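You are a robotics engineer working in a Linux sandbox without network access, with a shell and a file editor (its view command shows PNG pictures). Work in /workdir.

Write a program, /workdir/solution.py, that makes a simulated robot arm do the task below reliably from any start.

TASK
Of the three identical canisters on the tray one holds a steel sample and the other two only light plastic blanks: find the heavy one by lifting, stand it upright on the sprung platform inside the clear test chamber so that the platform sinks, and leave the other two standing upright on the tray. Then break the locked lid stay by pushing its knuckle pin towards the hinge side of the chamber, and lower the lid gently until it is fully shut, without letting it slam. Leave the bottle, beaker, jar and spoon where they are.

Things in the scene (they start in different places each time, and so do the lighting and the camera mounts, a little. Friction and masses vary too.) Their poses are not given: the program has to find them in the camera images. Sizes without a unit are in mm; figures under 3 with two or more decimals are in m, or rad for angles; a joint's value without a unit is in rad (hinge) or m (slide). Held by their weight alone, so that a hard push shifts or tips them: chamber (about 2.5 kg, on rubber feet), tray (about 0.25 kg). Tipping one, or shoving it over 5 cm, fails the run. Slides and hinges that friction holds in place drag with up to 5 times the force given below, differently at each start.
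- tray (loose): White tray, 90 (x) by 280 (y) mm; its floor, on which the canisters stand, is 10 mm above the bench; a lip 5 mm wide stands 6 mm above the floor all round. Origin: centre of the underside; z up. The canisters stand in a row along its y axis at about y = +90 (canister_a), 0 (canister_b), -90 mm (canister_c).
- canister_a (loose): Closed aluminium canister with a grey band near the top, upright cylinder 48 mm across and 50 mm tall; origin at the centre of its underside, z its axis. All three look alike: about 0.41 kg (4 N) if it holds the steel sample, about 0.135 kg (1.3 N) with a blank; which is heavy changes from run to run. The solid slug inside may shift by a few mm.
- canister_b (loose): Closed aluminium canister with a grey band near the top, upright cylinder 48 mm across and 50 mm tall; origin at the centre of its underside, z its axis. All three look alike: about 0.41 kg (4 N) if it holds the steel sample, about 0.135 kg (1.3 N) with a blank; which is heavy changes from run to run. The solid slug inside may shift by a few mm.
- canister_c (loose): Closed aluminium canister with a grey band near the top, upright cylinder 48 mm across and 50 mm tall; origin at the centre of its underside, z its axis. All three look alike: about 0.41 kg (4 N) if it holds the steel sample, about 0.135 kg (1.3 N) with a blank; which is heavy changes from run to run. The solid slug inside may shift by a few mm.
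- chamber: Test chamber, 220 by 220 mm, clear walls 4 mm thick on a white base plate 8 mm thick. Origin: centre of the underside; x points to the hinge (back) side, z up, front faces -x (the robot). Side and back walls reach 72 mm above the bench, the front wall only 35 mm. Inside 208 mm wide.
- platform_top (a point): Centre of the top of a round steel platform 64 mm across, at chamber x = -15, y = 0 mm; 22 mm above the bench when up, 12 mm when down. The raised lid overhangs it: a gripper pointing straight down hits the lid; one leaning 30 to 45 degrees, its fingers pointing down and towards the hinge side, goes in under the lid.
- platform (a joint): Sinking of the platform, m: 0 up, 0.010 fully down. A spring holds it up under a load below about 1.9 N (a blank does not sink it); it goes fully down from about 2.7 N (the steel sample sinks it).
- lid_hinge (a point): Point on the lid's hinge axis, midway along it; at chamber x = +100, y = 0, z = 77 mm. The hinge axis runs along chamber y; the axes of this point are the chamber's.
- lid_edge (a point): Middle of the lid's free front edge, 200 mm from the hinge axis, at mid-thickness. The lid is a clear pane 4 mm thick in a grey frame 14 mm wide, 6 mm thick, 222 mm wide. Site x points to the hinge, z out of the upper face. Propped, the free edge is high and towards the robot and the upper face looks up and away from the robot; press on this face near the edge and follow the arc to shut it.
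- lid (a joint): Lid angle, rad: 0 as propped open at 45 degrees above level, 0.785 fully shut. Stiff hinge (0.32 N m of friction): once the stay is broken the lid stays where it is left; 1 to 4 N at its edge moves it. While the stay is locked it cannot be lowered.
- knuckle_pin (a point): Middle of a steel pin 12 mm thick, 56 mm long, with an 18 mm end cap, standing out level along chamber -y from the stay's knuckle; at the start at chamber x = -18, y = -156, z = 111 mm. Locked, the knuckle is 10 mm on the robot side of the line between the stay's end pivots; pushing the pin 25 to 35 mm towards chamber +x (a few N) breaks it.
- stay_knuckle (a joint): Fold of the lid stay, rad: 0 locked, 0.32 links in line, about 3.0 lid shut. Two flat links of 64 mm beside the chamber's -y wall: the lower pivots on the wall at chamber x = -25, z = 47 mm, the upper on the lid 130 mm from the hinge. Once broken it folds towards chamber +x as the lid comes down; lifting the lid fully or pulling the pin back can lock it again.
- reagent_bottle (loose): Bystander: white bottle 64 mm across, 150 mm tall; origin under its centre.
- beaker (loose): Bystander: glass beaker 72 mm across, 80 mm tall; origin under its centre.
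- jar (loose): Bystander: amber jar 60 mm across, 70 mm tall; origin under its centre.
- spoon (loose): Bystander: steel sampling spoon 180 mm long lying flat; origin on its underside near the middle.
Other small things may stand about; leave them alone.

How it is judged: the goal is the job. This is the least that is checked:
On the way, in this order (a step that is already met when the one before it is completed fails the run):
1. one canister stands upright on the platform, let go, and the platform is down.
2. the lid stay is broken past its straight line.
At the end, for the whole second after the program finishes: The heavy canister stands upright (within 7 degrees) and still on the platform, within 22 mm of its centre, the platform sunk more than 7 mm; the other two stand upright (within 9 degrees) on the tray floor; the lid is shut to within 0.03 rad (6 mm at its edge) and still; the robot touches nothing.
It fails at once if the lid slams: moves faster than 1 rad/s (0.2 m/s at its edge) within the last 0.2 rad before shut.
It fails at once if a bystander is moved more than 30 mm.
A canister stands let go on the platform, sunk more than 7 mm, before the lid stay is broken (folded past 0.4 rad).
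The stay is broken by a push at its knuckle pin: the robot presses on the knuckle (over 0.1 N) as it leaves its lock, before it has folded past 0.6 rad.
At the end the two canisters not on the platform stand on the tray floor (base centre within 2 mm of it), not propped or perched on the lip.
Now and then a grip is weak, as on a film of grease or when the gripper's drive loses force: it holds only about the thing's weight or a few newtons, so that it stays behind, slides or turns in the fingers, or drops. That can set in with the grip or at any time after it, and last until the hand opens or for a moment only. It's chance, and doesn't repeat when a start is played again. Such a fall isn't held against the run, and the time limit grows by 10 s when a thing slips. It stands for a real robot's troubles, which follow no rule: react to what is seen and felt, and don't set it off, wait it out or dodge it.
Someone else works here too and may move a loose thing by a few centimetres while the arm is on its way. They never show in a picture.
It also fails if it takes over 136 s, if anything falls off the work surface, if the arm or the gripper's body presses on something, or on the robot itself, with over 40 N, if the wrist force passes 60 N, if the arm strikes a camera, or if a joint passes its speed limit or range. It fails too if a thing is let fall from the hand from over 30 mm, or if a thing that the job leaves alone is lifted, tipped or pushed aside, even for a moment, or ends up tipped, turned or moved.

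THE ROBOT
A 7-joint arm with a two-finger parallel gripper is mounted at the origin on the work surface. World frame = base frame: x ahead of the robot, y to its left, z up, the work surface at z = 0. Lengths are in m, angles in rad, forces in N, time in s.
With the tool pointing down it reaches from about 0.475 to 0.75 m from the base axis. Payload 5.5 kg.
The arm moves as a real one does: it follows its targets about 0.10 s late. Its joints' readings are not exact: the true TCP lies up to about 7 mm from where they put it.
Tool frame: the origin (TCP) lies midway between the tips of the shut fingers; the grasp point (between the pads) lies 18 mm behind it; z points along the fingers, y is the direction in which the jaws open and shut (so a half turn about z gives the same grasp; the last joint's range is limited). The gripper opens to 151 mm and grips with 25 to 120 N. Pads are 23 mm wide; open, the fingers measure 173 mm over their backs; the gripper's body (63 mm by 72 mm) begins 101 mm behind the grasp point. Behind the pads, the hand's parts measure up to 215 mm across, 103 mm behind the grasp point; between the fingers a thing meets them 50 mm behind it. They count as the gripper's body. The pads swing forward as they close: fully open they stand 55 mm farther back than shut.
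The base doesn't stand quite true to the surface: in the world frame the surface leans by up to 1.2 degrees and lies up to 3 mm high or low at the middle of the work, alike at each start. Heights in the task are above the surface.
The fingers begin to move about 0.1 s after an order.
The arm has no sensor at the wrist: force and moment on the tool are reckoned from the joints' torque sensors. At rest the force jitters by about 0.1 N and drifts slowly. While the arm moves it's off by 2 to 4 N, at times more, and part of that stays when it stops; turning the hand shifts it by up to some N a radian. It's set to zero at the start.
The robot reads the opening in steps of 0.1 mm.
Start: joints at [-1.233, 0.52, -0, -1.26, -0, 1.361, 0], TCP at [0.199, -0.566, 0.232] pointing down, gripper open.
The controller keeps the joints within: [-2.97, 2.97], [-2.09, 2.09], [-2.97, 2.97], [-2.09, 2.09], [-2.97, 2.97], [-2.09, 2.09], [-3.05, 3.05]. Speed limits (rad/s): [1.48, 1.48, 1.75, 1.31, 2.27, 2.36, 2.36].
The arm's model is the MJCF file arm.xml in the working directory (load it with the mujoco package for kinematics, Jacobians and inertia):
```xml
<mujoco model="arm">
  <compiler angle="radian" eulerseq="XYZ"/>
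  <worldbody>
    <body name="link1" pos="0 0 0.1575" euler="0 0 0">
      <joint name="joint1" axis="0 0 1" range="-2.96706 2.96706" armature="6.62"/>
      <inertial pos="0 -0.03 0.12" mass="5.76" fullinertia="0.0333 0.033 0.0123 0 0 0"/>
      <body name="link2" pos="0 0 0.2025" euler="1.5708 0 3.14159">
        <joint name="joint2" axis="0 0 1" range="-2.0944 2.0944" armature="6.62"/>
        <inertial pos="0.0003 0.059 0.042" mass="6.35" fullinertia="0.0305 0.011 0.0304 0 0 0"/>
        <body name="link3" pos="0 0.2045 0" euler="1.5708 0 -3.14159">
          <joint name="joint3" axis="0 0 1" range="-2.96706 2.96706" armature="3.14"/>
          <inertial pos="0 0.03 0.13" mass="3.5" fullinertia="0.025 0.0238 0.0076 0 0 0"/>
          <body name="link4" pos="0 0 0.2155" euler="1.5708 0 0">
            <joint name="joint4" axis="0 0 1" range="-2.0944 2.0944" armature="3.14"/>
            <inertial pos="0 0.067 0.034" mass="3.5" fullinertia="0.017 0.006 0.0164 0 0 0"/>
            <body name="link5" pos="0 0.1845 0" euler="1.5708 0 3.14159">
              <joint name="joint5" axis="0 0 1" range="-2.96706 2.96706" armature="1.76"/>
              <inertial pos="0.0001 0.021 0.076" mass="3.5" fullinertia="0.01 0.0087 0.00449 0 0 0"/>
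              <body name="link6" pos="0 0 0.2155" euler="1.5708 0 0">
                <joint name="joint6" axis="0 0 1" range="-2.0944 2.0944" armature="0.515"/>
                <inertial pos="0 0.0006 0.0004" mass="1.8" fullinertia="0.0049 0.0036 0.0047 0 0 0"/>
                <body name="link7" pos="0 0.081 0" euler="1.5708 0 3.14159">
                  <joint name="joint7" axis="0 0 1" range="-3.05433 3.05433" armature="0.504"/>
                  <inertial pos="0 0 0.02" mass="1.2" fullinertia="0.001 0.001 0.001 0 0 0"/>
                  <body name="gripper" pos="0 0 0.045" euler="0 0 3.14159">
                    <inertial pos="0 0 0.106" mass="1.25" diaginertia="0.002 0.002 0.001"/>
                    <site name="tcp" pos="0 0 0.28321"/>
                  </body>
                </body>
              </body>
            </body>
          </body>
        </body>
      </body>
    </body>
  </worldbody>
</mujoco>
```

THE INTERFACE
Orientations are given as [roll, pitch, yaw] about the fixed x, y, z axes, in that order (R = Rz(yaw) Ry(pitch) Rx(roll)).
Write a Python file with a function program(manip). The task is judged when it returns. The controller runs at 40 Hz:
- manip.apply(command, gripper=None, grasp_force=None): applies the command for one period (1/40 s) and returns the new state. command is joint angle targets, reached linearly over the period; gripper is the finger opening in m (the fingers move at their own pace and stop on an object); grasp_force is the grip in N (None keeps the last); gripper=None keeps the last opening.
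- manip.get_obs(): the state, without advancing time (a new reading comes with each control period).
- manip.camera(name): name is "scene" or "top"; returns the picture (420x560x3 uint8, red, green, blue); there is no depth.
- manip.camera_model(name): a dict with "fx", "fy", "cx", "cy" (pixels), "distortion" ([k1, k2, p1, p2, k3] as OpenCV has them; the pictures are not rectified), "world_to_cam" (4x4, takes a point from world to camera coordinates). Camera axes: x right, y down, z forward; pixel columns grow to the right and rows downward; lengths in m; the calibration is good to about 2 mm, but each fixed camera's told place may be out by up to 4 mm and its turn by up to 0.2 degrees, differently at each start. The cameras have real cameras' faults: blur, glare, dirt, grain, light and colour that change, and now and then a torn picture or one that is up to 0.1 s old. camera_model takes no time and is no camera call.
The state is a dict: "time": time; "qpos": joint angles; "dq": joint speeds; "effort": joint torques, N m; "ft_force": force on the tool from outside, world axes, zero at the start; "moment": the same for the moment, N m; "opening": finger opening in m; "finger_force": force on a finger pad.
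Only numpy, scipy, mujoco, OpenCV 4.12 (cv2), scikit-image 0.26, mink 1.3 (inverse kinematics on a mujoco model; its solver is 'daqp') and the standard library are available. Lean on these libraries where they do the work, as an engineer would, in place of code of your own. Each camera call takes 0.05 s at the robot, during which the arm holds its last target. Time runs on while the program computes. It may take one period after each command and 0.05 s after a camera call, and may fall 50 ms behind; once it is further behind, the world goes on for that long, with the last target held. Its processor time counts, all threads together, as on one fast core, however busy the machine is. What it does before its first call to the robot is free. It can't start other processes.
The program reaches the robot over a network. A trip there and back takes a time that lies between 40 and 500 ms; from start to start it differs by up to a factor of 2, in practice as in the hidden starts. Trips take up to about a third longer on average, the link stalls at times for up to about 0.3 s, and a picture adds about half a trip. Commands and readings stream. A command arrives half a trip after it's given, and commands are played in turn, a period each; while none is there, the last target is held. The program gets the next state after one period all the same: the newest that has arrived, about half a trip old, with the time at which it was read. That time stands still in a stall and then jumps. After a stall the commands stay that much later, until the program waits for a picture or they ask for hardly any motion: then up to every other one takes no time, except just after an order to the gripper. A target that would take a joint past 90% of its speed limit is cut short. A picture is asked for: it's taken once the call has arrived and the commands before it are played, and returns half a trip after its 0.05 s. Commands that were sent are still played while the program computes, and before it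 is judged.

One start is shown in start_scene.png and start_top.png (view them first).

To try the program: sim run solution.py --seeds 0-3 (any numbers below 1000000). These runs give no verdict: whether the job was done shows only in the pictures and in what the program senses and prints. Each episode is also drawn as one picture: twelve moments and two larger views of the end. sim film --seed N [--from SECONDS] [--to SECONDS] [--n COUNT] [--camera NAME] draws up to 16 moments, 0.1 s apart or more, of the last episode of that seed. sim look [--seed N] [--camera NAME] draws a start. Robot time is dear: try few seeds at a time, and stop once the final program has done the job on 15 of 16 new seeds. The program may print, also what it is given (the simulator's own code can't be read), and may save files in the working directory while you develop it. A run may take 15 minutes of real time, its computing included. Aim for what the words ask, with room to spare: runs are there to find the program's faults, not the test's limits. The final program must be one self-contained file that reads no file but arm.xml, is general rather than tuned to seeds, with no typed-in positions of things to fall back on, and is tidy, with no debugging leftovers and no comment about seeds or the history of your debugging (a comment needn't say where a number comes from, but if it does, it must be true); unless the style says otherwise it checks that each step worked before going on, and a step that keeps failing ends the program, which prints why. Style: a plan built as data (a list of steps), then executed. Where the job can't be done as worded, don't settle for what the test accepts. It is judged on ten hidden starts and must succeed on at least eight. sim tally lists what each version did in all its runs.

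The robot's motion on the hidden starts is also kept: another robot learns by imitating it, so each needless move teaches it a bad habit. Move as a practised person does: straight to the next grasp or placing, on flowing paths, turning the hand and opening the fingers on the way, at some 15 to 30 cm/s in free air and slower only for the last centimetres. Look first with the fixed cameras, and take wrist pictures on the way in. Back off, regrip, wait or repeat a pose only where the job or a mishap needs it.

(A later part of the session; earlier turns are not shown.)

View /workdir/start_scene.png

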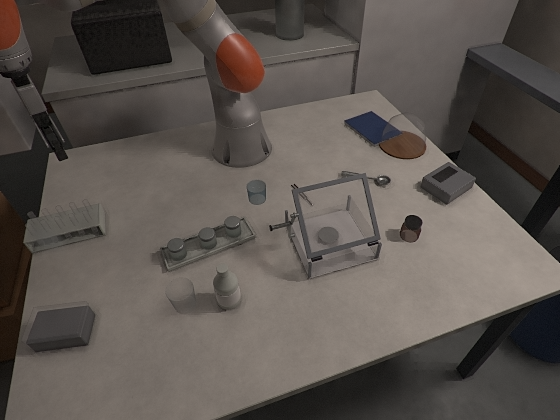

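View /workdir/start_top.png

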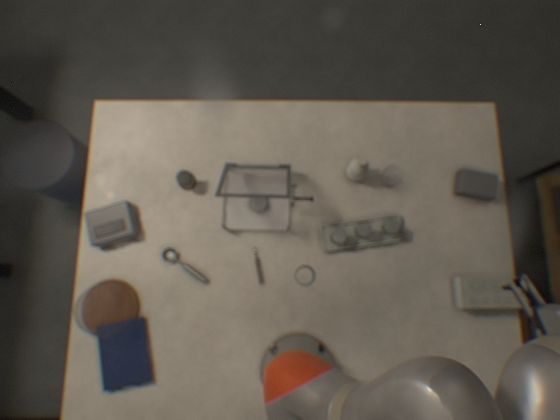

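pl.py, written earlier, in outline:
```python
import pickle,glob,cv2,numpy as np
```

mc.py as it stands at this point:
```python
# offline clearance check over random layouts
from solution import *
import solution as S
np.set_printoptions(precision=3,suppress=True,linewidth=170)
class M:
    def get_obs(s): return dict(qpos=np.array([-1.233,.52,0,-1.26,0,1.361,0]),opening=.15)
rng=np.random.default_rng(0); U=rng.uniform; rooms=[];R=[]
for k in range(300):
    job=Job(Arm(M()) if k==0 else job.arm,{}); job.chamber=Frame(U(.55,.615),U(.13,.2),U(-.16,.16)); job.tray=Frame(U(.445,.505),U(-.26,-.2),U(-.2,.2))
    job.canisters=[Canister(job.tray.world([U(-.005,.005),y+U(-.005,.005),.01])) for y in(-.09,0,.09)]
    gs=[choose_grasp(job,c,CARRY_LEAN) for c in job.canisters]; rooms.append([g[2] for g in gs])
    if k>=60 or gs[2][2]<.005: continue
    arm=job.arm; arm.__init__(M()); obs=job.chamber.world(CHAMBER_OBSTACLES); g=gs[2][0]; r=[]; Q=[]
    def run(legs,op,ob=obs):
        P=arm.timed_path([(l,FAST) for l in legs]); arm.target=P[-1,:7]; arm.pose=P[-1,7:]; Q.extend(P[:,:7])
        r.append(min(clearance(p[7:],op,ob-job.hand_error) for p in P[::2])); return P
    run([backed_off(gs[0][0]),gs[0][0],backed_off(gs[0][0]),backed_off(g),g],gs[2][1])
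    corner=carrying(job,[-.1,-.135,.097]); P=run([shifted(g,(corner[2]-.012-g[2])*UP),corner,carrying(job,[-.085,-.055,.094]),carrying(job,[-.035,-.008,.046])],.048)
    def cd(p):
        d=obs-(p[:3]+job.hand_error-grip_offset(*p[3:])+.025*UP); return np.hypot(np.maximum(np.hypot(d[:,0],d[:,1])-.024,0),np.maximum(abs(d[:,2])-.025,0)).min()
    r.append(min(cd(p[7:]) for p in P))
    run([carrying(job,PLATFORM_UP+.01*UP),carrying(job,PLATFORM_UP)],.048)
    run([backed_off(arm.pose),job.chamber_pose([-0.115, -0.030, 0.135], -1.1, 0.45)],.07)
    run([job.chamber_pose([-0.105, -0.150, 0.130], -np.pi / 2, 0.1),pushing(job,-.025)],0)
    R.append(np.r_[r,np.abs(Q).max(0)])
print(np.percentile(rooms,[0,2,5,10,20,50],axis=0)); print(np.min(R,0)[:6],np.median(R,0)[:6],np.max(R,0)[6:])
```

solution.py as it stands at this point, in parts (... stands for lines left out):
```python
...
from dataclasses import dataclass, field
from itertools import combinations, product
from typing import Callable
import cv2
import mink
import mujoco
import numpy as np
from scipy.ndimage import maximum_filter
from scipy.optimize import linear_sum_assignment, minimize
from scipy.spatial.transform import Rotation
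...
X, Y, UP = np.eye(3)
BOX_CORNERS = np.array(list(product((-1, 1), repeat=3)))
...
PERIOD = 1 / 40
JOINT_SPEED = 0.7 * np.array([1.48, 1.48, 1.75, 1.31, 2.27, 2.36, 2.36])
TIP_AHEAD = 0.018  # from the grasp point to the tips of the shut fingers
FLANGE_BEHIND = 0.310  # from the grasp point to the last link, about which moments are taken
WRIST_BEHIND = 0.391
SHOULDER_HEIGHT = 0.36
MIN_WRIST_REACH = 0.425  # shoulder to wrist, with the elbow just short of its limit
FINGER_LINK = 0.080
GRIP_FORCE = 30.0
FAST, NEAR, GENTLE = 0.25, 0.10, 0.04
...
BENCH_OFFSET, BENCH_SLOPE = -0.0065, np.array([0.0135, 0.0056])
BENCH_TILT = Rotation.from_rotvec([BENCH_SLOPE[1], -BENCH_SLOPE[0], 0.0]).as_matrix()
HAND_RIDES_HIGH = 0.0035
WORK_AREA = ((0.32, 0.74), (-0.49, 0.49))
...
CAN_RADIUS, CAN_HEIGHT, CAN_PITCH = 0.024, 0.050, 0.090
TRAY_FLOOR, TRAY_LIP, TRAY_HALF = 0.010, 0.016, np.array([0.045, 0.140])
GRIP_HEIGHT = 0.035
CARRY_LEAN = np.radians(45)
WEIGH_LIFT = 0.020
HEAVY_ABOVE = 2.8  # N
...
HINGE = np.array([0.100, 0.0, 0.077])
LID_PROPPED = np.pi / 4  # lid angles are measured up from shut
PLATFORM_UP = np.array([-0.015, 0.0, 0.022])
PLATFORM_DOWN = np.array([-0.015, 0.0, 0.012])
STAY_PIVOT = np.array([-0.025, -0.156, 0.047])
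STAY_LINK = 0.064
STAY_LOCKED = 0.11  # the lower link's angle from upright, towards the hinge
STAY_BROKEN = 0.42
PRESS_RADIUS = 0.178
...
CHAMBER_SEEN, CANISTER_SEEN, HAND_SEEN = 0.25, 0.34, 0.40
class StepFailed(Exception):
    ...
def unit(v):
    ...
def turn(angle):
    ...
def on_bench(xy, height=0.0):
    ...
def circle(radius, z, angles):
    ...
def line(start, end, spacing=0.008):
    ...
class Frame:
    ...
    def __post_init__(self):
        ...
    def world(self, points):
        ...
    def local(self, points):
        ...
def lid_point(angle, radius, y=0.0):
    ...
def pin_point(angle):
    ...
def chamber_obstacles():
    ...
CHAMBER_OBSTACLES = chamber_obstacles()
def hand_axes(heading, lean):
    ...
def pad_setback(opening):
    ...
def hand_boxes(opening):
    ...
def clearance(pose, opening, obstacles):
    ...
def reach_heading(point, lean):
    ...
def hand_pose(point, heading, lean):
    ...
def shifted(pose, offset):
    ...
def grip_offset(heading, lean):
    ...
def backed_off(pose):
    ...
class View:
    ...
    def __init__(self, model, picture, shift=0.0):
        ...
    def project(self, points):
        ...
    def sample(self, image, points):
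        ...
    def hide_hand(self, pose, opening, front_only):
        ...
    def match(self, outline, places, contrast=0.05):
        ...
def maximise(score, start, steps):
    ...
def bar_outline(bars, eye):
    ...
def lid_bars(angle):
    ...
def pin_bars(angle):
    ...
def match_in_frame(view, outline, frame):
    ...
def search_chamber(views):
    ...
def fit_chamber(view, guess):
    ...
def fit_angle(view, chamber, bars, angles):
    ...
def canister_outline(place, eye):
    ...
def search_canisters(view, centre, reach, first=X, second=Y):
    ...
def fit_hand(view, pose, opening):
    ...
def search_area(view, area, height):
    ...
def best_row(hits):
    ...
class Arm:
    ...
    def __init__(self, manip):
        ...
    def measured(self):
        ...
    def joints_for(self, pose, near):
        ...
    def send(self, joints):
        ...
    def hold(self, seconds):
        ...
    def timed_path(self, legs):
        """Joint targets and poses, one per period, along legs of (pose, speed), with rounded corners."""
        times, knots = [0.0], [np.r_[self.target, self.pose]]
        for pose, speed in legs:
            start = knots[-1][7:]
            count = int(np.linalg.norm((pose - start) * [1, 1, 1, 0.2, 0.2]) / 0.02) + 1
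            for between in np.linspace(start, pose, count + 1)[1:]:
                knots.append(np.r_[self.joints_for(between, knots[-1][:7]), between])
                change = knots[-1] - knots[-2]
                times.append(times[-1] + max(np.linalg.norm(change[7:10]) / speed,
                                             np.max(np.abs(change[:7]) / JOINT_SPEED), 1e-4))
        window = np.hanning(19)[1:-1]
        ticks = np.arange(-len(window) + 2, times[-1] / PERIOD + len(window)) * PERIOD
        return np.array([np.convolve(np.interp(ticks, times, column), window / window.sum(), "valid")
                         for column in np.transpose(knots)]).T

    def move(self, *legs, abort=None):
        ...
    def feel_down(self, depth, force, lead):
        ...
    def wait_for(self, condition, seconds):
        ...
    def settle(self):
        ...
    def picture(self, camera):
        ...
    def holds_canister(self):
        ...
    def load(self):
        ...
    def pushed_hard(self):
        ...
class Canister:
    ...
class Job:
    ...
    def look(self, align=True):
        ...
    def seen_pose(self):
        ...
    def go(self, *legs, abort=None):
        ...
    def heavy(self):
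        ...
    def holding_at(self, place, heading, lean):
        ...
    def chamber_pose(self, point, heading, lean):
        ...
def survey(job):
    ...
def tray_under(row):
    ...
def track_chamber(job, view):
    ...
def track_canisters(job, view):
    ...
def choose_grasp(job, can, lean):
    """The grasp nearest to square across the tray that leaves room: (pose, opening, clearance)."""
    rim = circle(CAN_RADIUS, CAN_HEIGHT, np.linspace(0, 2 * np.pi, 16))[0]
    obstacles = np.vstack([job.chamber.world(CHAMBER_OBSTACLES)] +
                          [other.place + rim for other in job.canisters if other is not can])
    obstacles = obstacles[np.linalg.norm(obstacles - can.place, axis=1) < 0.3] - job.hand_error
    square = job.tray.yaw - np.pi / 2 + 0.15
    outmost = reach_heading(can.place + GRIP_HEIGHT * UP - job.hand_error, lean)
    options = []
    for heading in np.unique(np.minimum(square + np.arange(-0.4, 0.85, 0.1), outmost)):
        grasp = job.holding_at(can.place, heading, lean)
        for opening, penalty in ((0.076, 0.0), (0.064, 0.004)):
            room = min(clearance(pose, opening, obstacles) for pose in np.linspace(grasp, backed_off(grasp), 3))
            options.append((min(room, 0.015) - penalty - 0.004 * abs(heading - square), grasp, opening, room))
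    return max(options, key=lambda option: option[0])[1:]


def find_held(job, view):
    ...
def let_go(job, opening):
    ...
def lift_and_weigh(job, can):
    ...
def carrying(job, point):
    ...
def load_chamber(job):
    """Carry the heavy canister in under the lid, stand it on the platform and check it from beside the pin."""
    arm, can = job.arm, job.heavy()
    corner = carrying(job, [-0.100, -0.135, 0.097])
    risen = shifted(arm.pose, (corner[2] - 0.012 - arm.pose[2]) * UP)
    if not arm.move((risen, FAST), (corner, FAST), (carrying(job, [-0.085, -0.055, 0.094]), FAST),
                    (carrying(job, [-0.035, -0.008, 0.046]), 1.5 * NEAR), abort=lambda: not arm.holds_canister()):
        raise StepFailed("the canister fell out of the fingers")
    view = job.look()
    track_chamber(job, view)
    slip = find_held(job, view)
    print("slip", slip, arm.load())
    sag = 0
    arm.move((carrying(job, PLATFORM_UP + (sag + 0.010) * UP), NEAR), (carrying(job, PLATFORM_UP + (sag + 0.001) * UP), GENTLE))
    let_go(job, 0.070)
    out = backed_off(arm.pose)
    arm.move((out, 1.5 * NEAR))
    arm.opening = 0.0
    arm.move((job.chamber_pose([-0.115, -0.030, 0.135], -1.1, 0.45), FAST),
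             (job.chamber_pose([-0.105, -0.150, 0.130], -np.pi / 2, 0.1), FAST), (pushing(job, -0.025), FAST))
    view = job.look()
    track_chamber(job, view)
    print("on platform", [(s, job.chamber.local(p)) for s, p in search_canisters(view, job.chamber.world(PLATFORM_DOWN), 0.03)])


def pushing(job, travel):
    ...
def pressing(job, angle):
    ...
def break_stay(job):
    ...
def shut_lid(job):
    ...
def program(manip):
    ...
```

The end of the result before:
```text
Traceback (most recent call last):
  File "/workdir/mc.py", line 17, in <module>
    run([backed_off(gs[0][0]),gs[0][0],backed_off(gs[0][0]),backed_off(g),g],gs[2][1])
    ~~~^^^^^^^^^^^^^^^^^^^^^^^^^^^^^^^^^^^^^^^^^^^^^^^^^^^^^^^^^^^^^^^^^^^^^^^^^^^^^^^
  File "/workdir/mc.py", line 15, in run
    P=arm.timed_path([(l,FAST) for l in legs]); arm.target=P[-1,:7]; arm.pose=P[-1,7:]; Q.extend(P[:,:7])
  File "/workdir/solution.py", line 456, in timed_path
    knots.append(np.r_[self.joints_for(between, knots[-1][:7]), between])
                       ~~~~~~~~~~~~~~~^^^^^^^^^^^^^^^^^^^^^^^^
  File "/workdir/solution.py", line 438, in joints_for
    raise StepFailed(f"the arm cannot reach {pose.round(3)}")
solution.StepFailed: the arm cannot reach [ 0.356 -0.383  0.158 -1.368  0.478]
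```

```bash
cd /workdir; python - <<'E'
s=open("solution.py").read()
s=s.replace("""[1:]:
                knots.append(""","""[1:]:
                between = hand_pose(between[:3], *between[3:])
                knots.append(""")
open("solution.py","w").write(s)
E
python mc.py
```

```text
[[ 0.015  0.015 -0.015]
 [ 0.018  0.017 -0.003]
 [ 0.018  0.019  0.005]
 [ 0.019  0.02   0.012]
 [ 0.021  0.021  0.017]
 [ 0.024  0.024  0.039]]
[-0.006 -0.006  0.023  0.025  0.011  0.006] [0.034 0.029 0.023 0.035 0.016 0.007] [1.233 0.814 0.    2.053 1.706 1.361 2.653]
```

```bash
cd /workdir; sed -i 's/can.place, axis=1) < 0.3\]/can.place, axis=1) < 0.42]/' solution.py
python - <<'E'
s=open("mc.py").read()
s=s.replace("r.append(min(clearance(p[7:],op,ob-job.hand_error) for p in P[::2])); return P","""c=[clearance(p[7:],op,ob-job.hand_error) for p in P[::2]]; r.append(min(c)); p=P[::2][np.argmin(c)][7:]
        if min(c)<.010 and (len(r)<6 or k<3): print(k,len(r),round(min(c),3),job.chamber.local(p[:3]),p[3:],CHAMBER_OBSTACLES[np.argmin([clearance(p,op,o[None]-job.hand_error) for o in ob])],round(gs[2][2],3),job.chamber.local(g[:3]))
        return P""")
open("mc.py","w").write(s)
E
python mc.py
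```

```text
0 6 0.007 [-0.086 -0.153  0.117] [-1.711  0.063] [-0.041 -0.111  0.218] 0.045 [-0.113 -0.298  0.039]
1 6 0.007 [-0.086 -0.153  0.117] [-1.491  0.061] [-0.041 -0.111  0.218] 0.049 [-0.167 -0.24   0.039]
2 6 0.008 [-0.087 -0.153  0.118] [-1.405  0.065] [-0.041 -0.111  0.218] 0.043 [-0.135 -0.272  0.039]
57 1 0.006 [-0.084 -0.237  0.065] [-1.212  0.785] [-0.025 -0.188  0.111] 0.006 [-0.08  -0.252  0.039]
[[ 0.015  0.008 -0.015]
 [ 0.018  0.015 -0.003]
 [ 0.018  0.016  0.005]
 [ 0.019  0.017  0.012]
 [ 0.021  0.02   0.017]
 [ 0.024  0.023  0.032]]
[0.006 0.014 0.023 0.025 0.011 0.006] [0.034 0.03  0.023 0.035 0.016 0.007] [1.233 0.799 0.    2.053 1.706 1.361 2.653]
```

```bash
cd /workdir; sed -i 's/\[-0.105, -0.150, 0.130\], -np.pi \/ 2, 0.1)/[-0.105, -0.162, 0.125], -np.pi \/ 2, 0.0)/' solution.py; rm -f log/*; cat solution.py rec.py > dev.py; sim run dev.py --seeds 0-3
```

```text
seed 0: ran (39.53 s, 0.36 s of it while the program computed)
  peaks (forces smoothed over 0.04 s; joint_speed as a share of its limit): {'wrist_N': 16.47, 'joint_speed': 0.7}
  printed:
    Frame(x=0.5881128543069916, y=0.14372541475364192, yaw=-0.15513500088876084) [0.0052 0.0001 0.0001] [array([ 0.4988, -0.3053,  0.0085]), array([ 0.4916, -0.219 ,  0.0089]), array([ 0.4799, -0.1198,  0.0093])]
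       hand [-0.0024 -0.003   0.0035] 0.66
       can 0 [-0.0004  0.0012 -0.0002] 0.48
       can 1 [0.0011 0.     0.0002] 0.55
       can 2 [-0.0019 -0.0001 -0.0002] 0.55
    room 0.019075309739933058 0.076
       hand [-0.0028 -0.0042  0.0035] 0.54
       held [(0.56, array([-0.0002,  0.0019, -0.0052]))]
    weight 1.1614745250783436 slip [-0.0002  0.0019 -0.0052]
       hand [-0.0013 -0.0018  0.0035] 0.64
       can 0 [ 0.0024  0.0004 -0.0002] 0.52
       can 1 [-0.0002 -0.0007  0.0002] 0.48
       can 2 [-0.0002  0.0005 -0.0002] 0.55
    room 0.02659900403605815 0.076
       hand [-0.0013 -0.0023  0.0035] 0.55
       held [(0.59, array([ 0.    ,  0.0016, -0.0031]))]
    weight 5.130600026809719 slip [ 0.      0.0016 -0.0031]
       hand [-0.0034  0.0043  0.0035] 0.34
       held [(0.48, array([0.0027, 0.0046, 0.0004]))]
    slip [0.0027 0.0046 0.0004] 12.745808594474163
       hand [-0.0022 -0.0009  0.0035] 0.67
    on platform [(0.4610621872271563, array([-0.0142,  0.0035,  0.012 ]))]
       hand [-0.0015 -0.0014  0.0035] 0.45
    stay 0.6710994267242457 0.7235383842334814 0.6999442365117862 0.6986593941922946
       hand [ 0.0005 -0.0005  0.0035] 0.53
    gap 0.011583014435581048 0.5766417200044321 True 0.012329459224166478 nominal 0.010676448060188554
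       hand [-0.0002 -0.0005  0.0035] 0.57
    shut (-0.005173538209337333, 0.5843225230838065)
    log/1799219316528.pkl
seed 1: ran (45.33 s, 0.55 s of it while the program computed)
  peaks (forces smoothed over 0.04 s; joint_speed as a share of its limit): {'wrist_N': 13.53, 'joint_speed': 0.7}
  printed:
    Frame(x=0.5787984322162555, y=0.19848866075397448, yaw=0.14170952496593958) [-0.0033  0.0034 -0.    ] [array([ 0.4526, -0.3299,  0.0078]), array([ 0.4575, -0.2364,  0.0084]), array([ 0.4654, -0.155 ,  0.0089])]
       hand [-0.      0.0016  0.0035] 0.58
       can 0 [ 0.0008 -0.0004  0.0001] 0.47
       can 1 [ 0.0004 -0.0007  0.0003] 0.39
       can 2 [-0.001   0.0013 -0.0003] 0.42
    room 0.023734509088639385 0.076
       hand [-0.0001  0.0008  0.0035] 0.5
       held [(0.34, array([-0.0002,  0.0016, -0.0088]))]
    weight 0.9880999248945219 slip [-0.0002  0.0016 -0.0088]
       hand [0.0012 0.0022 0.0035] 0.55
       can 0 [ 0.0046 -0.0014  0.0001] 0.5
       can 1 [0.0007 0.0003 0.0003] 0.53
       can 2 [-0.0001 -0.0005 -0.0003] 0.37
    room 0.01921079890742759 0.076
       hand [0.0008 0.0015 0.0035] 0.48
       held [(0.44, array([ 0.    ,  0.0005, -0.0054]))]
    weight 1.1383279316541888 slip [ 0.      0.0005 -0.0054]
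       hand [0.0018 0.0021 0.0035] 0.62
       can 0 [-0.0003  0.      0.0001] 0.52
       can 1 [0.0044 0.0007 0.0003] 0.55
       can 2 [-0.0004 -0.0005 -0.0002] 0.45
    room 0.04764129155723543 0.076
       hand [0.0015 0.0017 0.0035] 0.49
       held [(0.48, array([ 0.0001,  0.0007, -0.0067]))]
    weight 3.7348891973262184 slip [ 0.0001  0.0007 -0.0067]
       hand [0.0065 0.0016 0.0035] 0.09
       held []
    slip None 9.699374198414418
       hand [-0.001  -0.0023  0.0035] 0.4
    on platform [(0.34489254541045783, array([-0.0121, -0.0018,  0.012 ]))]
       hand [-0.0015 -0.0029  0.0035] 0.37
    stay 0.49432622826668793 0.2844865323008258 0.7211629190893077 0.49871490238185345
       hand [0.0021 0.0016 0.0035] 0.38
    gap 0.010756503807188374 0.607333375577456 True 0.012462243338984533 nominal 0.01067698711156044
       hand [-0.001  -0.0023  0.0035] 0.47
    shut (-0.009611171021341201, 0.6210946019702804)
    log/1799219346511.pkl
seed 2: ran (39.14 s, 0.36 s of it while the program computed)
  peaks (forces smoothed over 0.04 s; joint_speed as a share of its limit): {'wrist_N': 16.06, 'joint_speed': 0.7}; upsets: ['chamber was moved 19 mm at 10.0 s']
  printed:
    Frame(x=0.5688751297057205, y=0.14544584543134093, yaw=-0.12007489180504455) [ 0.0029 -0.0011  0.    ] [array([ 0.4716, -0.3114,  0.0081]), array([ 0.4784, -0.2224,  0.0087]), array([ 0.4959, -0.1339,  0.0094])]
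       hand [ 0.0041 -0.0002  0.0035] 0.66
       can 0 [-0.0012 -0.0003  0.0001] 0.58
       can 1 [ 0.0025 -0.0004  0.0003] 0.51
       can 2 [-0.0018  0.0013 -0.0004] 0.62
    room 0.023415356553423233 0.076
       hand [0.0034 0.0005 0.0035] 0.56
       held [(0.48, array([ 0.0001, -0.0006, -0.0079]))]
    weight 3.7774302632029997 slip [ 0.0001 -0.0006 -0.0079]
       hand [ 0.0048 -0.0003  0.0035] 0.37
       chamber moved Frame(x=0.5858624031511529, y=0.13625280537673634, yaw=-0.11940990037964955) 0.6074886377482794
       held [(0.45, array([ 0.0012,  0.0022, -0.0058]))]
    slip [ 0.0012  0.0022 -0.0058] 10.533942775539787
       hand [ 0.0031 -0.0018  0.0035] 0.63
    on platform [(0.5355609061076982, array([-0.0114,  0.0025,  0.0119]))]
       hand [ 0.0018 -0.0026  0.0035] 0.48
    stay 0.6664095583933841 0.7532523020675808 0.6916856383766612 0.6509115287327347
       hand [ 0.0055 -0.0018  0.0035] 0.53
    gap 0.009876525443416604 0.5432244429515917 True 0.012339126710528725 nominal 0.010676532669220418
       hand [ 0.0039 -0.0021  0.0035] 0.57
    shut (-0.015868550198551275, 0.5788308017464776)
    log/1799219313079.pkl
seed 3: ran (52.15 s, 0.45 s of it while the program computed)
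  peaks (forces smoothed over 0.04 s; joint_speed as a share of its limit): {'wrist_N': 16.8, 'joint_speed': 0.7}; upsets: ['chamber was moved 25 mm at 16.9 s']
  printed:
    Frame(x=0.5564540249183599, y=0.13742053879584143, yaw=0.027484149934548868) [ 0.0003 -0.0009 -0.    ] [array([ 0.4339, -0.3324,  0.0075]), array([ 0.447 , -0.2431,  0.0082]), array([ 0.4648, -0.1604,  0.0089])]
       hand [ 0.0019 -0.0036  0.0035] 0.65
       can 0 [-0.0002  0.0012  0.0001] 0.58
       can 1 [ 0.0006 -0.0013  0.0002] 0.46
       can 2 [-0.0018  0.0008 -0.0005] 0.57
    room 0.02263723277940254 0.076
       hand [ 0.0019 -0.0033  0.0035] 0.53
       held [(0.49, array([ 0.0003, -0.0026, -0.0044]))]
    weight 1.9527429453085912 slip [ 0.0003 -0.0026 -0.0044]
       hand [ 0.0028 -0.0031  0.0035] 0.66
       can 0 [ 0.0036 -0.0007  0.0001] 0.54
       can 1 [-0.0001 -0.0005  0.0002] 0.5
       can 2 [ 0.0003  0.0003 -0.0005] 0.54
    room 0.01708026655618595 0.076
       hand [ 0.0023 -0.0031  0.0035] 0.53
       held [(0.46, array([ 0.    ,  0.0016, -0.0047]))]
    weight 1.3648856550564066 slip [ 0.      0.0016 -0.0047]
       hand [ 0.0039 -0.0032  0.0035] 0.66
       chamber moved Frame(x=0.544128172461042, y=0.15836206415040213, yaw=0.02721708468773318) 0.6831402712773721
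       can 0 [0.0007 0.001  0.0001] 0.49
       can 1 [ 0.0038 -0.0001  0.0003] 0.56
       can 2 [-0.0005  0.0002 -0.0004] 0.63
    room 0.019453499526149713 0.076
       hand [ 0.003  -0.003   0.0035] 0.59
       held [(0.61, array([ 0.0001,  0.0006, -0.0062]))]
    weight 4.121158143320634 slip [ 0.0001  0.0006 -0.0062]
       hand [ 0.0051 -0.0048  0.0035] 0.33
       held [(0.36, array([ 0.0011,  0.0021, -0.0056]))]
    slip [ 0.0011  0.0021 -0.0056] 10.832208449635448
       hand [ 0.0028 -0.0049  0.0035] 0.54
    on platform [(0.5249749147672432, array([-0.0115,  0.0013,  0.0119]))]
       hand [ 0.0003 -0.0059  0.0035] 0.47
    stay 0.6421330502670562 0.6196090971837368 0.7149260017931456 0.6557999501832719
       hand [ 0.0017 -0.006   0.0035] 0.47
    gap 0.011396163262292034 0.591358767505787 True 0.012337148718058757 nominal 0.010676824339251684
       hand [ 0.0018 -0.0057  0.0035] 0.55
    shut (-0.014989151987151216, 0.610807581390982)
    log/1799219362072.pkl
seed 0 drawn, picture: /workdir/pics/film_22_0.png
seed 1 drawn, picture: /workdir/pics/film_22_1.png
seed 2 drawn, picture: /workdir/pics/film_22_2.png
seed 3 drawn, picture: /workdir/pics/film_22_3.png
4 run
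```

```bash
cd /workdir; cat > show.py <<'E'
import sys; from pl import *
fs=sys.argv[1:] or sorted(glob.glob("log/*.pkl")); out=[];rows=[]
for f in fs:
    L,pics,cm=pickle.load(open(f,"rb")); A=lambda k:np.array([l[k] for l in L]); t=A("time");tg=A("tag")
    out.append(plot([*A("ft_force").T,A("opening")*100],t,tg,H=340,rng=(-12,20)))
    r=[cv2.resize(np.clip(p[3][140:310,230:420]*(200/np.percentile(p[3],95)),0,255).astype(np.uint8),None,fx=2,fy=2,interpolation=cv2.INTER_CUBIC) for p in pics[-5:]]; rows.append(np.hstack(r))
cv2.imwrite("a.png",np.vstack(out)); cv2.imwrite("b.png",np.vstack(rows)[...,::-1])
E
python show.py
python - <<'E'
import pickle,numpy as np,mink,mujoco
c=mink.Configuration(mujoco.MjModel.from_xml_path("/workdir/arm.xml"))
L=pickle.load(open("/workdir/log/1799219316528.pkl","rb"))[0]
for l in [l for l in L if l["tag"]=="shut_lid"][120:-25:8]:
    c.update(l["qpos"]); print(round(l["time"],2),round(l["pose"][2]*1e3,2),round((c.get_transform_frame_to_world("tcp","site").translation()[2]+.018)*1e3,2),l["ft_force"].round(1))
E
```

View /workdir/a.png

View /workdir/b.png

View /workdir/pics/film_22_3.png

```text
27.18 101.57 102.15 [-2.3 -0.8  4.3]
27.37 101.55 101.7 [-2.1 -0.9  4.3]
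27.59 101.35 101.56 [-2.1 -0.7  4.7]
27.77 101.15 101.48 [-2.  -0.7  4.6]
27.98 100.95 101.28 [-2.7 -0.7  4.4]
28.17 100.75 101.11 [-2.3 -0.6  4.7]
28.38 100.55 100.88 [-2.4 -0.9  4.6]
28.42 100.44 100.84 [-2.6 -0.5  4.8]
28.79 100.34 100.61 [-2.  -0.6  4.6]
28.96 100.14 100.47 [-2.1 -0.7  4.5]
29.19 99.94 100.28 [-2.2 -1.   4.7]
29.34 99.74 100.11 [-2.1 -0.8  4.7]
29.6 99.54 99.88 [-2.  -1.   4.4]
29.77 99.34 99.71 [-1.8 -0.8  4.2]
29.99 99.16 99.48 [-1.9 -0.5  4.4]
30.15 98.96 99.34 [-2.  -0.9  4.6]
30.4 98.89 99.13 [-1.7 -0.6  4.5]
30.6 98.69 98.99 [-1.5 -0.9  4.7]
30.79 98.49 98.82 [-1.6 -0.6  4.6]
31.0 98.29 98.62 [-1.7 -0.9  4.8]
31.17 98.09 98.45 [-1.6 -0.8  4.9]
31.39 97.89 98.22 [-1.6 -0.7  4.8]
31.58 97.69 98.04 [-1.5 -0.7  4.6]
31.78 97.49 97.84 [-1.5 -0.7  4.6]
31.98 97.41 97.64 [-1.2 -0.7  4.9]
32.19 97.21 97.54 [-1.5 -0.7  4.9]
32.38 97.01 97.36 [-1.3 -0.6  4.6]
32.58 96.81 97.17 [-1.2 -0.8  4.8]
32.75 96.62 96.99 [-1.1 -0.9  5.1]
32.98 96.42 96.78 [-1.7 -0.7  5.2]
33.14 96.23 96.61 [-1.5 -0.7  5.1]
33.4 96.04 96.37 [-1.3 -0.5  5.1]
33.59 95.84 96.19 [-1.4 -0.4  5.3]
33.8 95.64 95.99 [-1.3 -0.6  5. ]
34.0 95.46 95.8 [-1.2 -0.9  5.3]
34.17 95.26 95.63 [-1.5 -0.8  5. ]
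34.36 95.07 95.45 [-1.  -0.7  5.2]
34.6 94.98 95.23 [-0.8 -0.9  5.5]
34.77 94.78 95.14 [-0.8 -0.8  5.6]
35.0 94.58 94.94 [-1.  -0.8  5.3]
35.19 94.4 94.76 [-0.8 -0.9  5.1]
35.34 94.23 94.6 [-0.9 -1.   5.4]
35.58 94.03 94.41 [-1.3 -1.1  7.1]
35.79 93.95 94.34 [-2.1 -1.3 11. ]
36.0 93.9 94.27 [-3.1 -1.9 14.8]
36.17 93.9 94.26 [-3.1 -2.  16.2]
36.39 93.9 94.25 [-3.2 -2.  16.6]
36.59 93.9 94.24 [-3.3 -1.9 16.8]
36.78 94.67 94.25 [-3.4 -1.9 16.6]
36.98 114.67 94.25 [-3.5 -1.8 16.7]
```

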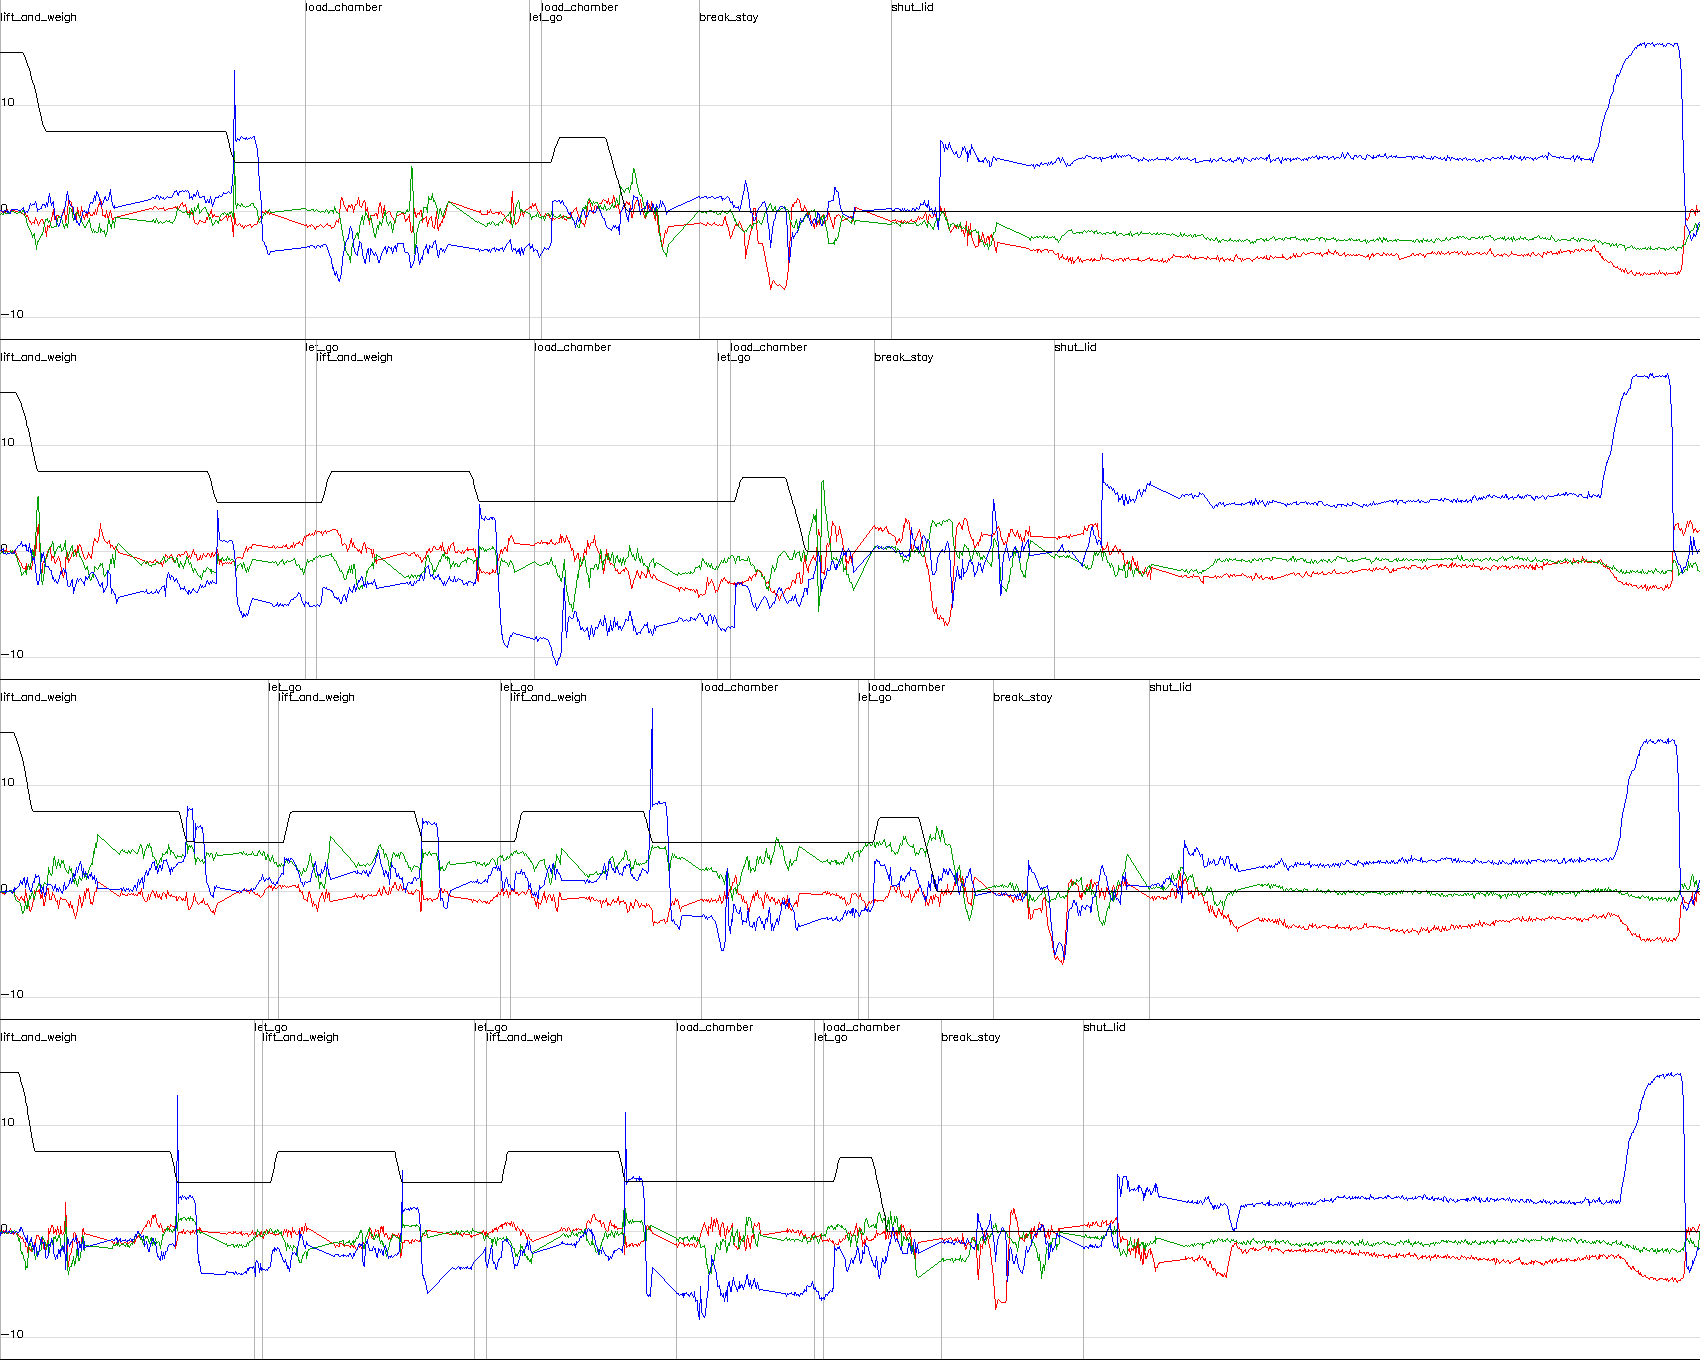

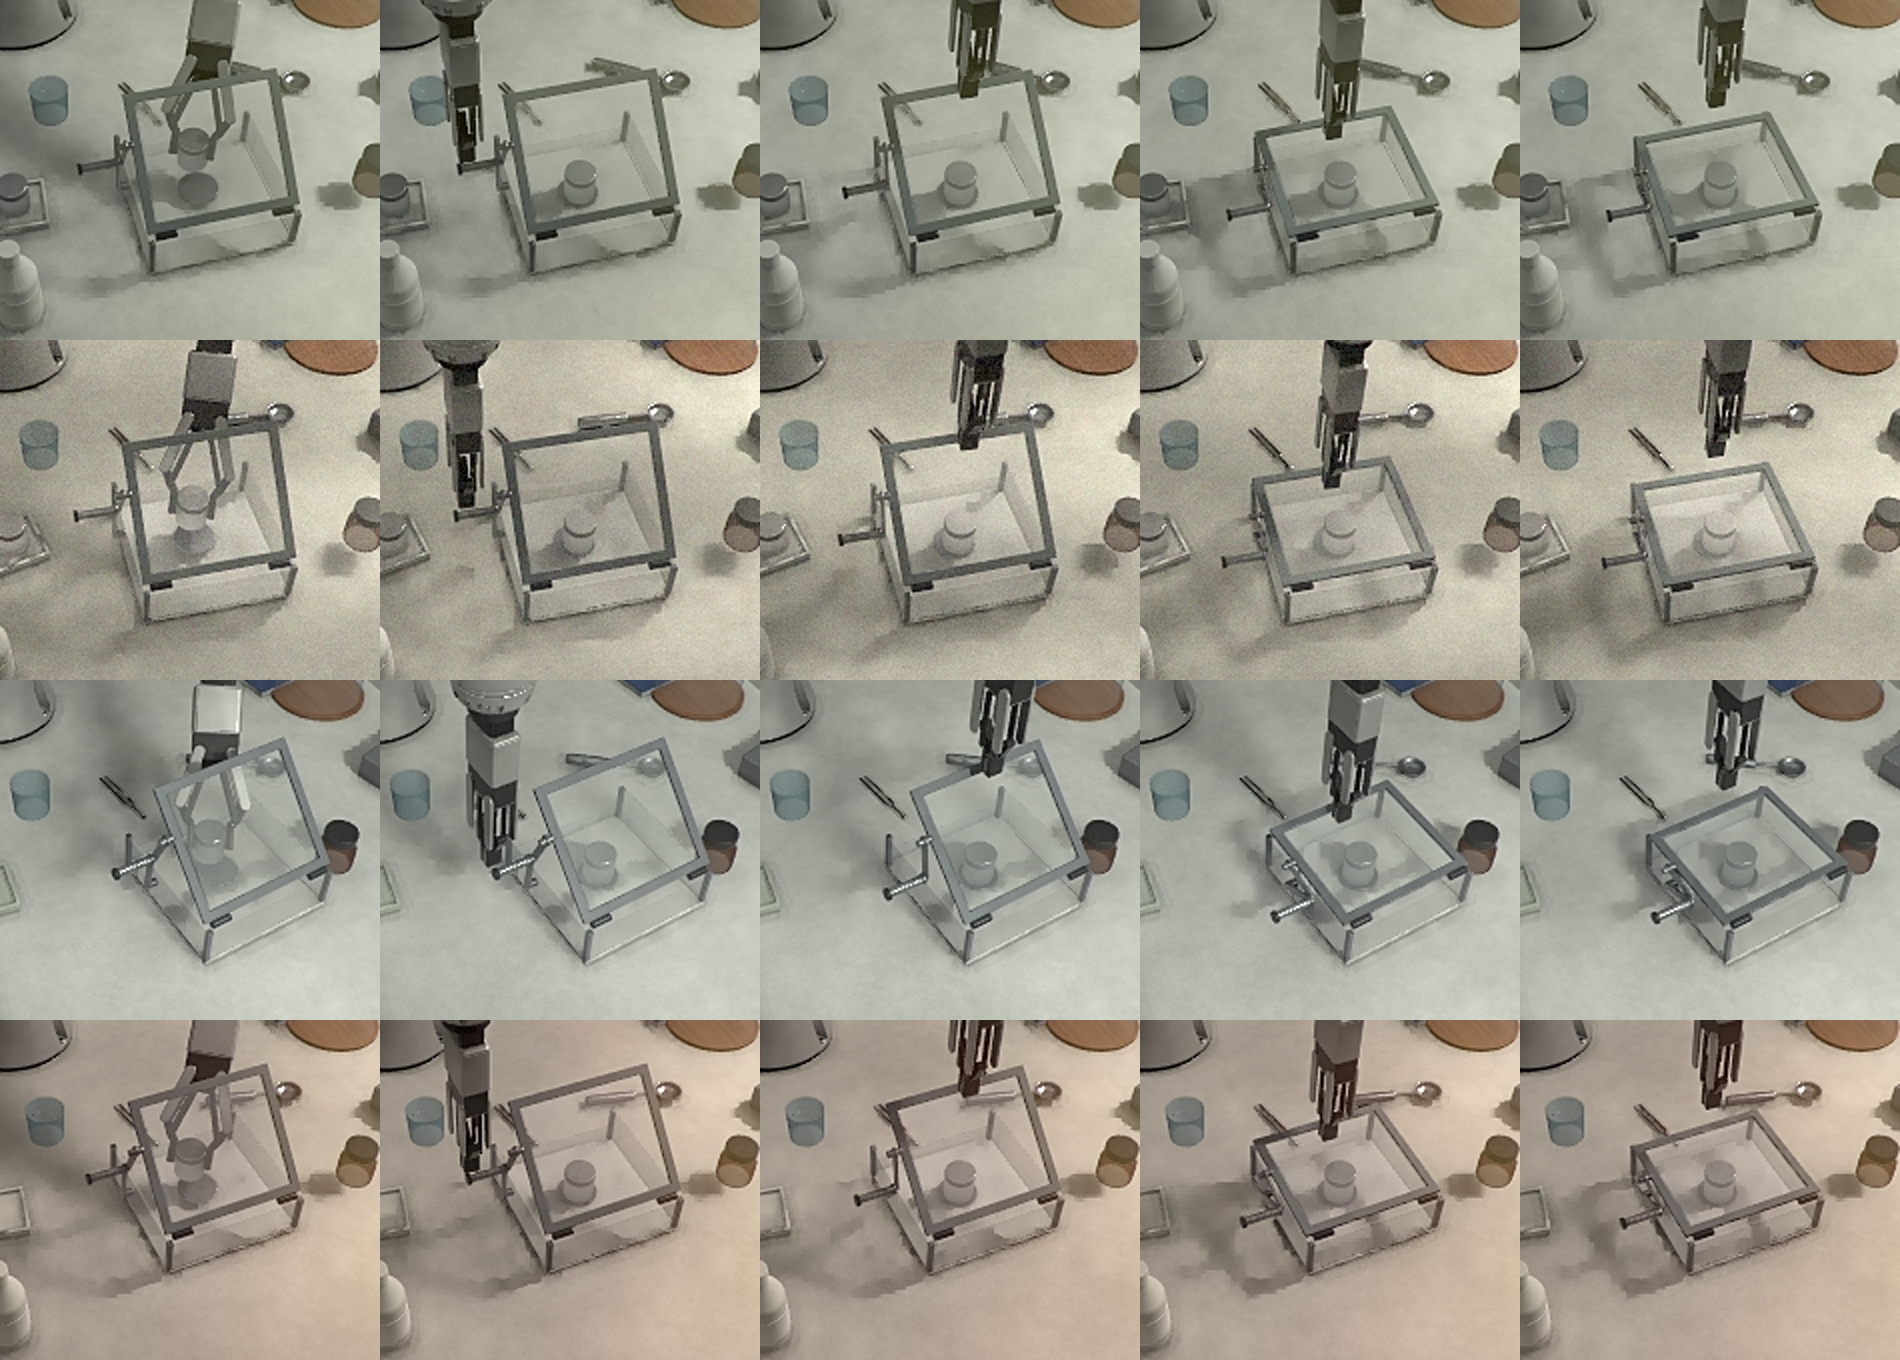

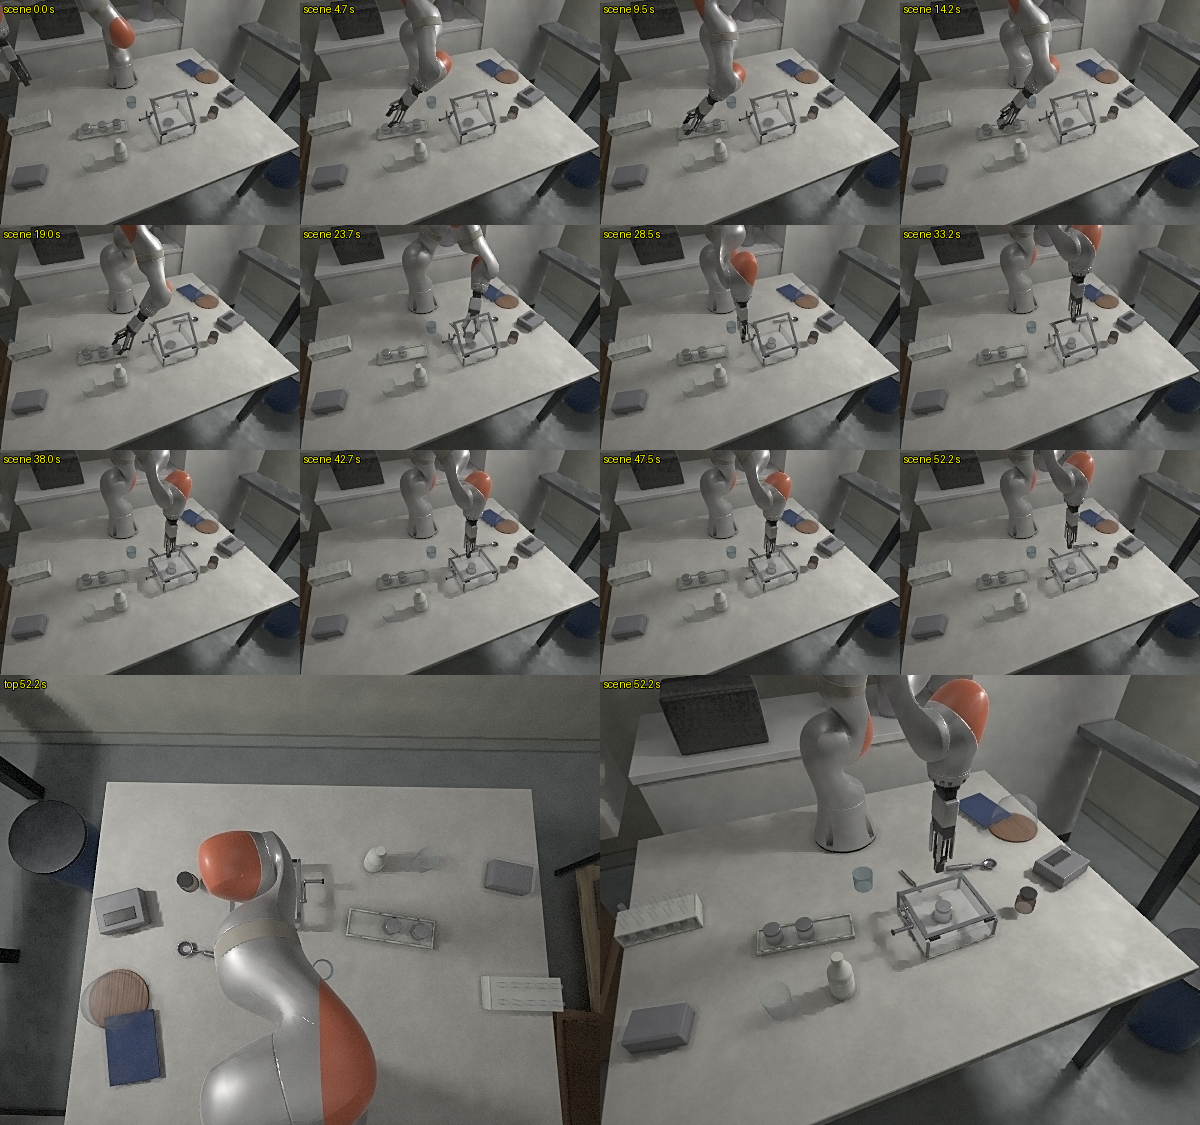

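```bash
cd /workdir; cat > when.py <<'E'
import sys,pickle,numpy as np,mink,mujoco
c=mink.Configuration(mujoco.MjModel.from_xml_path("/workdir/arm.xml"))
L,pics,_=pickle.load(open(sys.argv[1],"rb")); T=float(sys.argv[2]); print([round(p[2],1) for p in pics])
for t in T+np.arange(-1.2,1.3,.3):
    l=min(L,key=lambda l:abs(l["time"]-t)); c.update(l["qpos"]); print(round(l["time"],2),l["tag"],c.get_transform_frame_to_world("tcp","site").translation().round(3))
E
python when.py log/1799219313079.pkl 10; python when.py log/1799219362072.pkl 16.9
```

```text
[0.4, 1.0, 4.4, 7.7, 11.3, 15.9, 19.9, 22.8, 37.6]
8.8 load_chamber [ 0.466 -0.277  0.102]
9.06 load_chamber [ 0.463 -0.213  0.105]
9.39 load_chamber [ 0.46  -0.13   0.108]
9.75 load_chamber [ 0.458 -0.04   0.111]
10.0 load_chamber [0.46  0.012 0.112]
10.3 load_chamber [0.482 0.076 0.109]
10.59 load_chamber [0.511 0.109 0.089]
10.69 load_chamber [0.521 0.116 0.081]
11.29 load_chamber [0.542 0.132 0.063]
[0.4, 1.2, 4.5, 7.8, 10.9, 14.2, 17.3, 20.7, 23.8, 28.3, 32.3, 35.2, 50.6]
15.7 lift_and_weigh [ 0.446 -0.257  0.026]
16.0 lift_and_weigh [ 0.446 -0.257  0.026]
16.29 lift_and_weigh [ 0.445 -0.245  0.045]
16.58 lift_and_weigh [ 0.446 -0.214  0.077]
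16.58 lift_and_weigh [ 0.446 -0.214  0.077]
17.38 lift_and_weigh [ 0.458 -0.137  0.087]
17.49 lift_and_weigh [ 0.458 -0.137  0.087]
17.8 lift_and_weigh [ 0.458 -0.137  0.087]
18.1 lift_and_weigh [ 0.458 -0.139  0.083]
```

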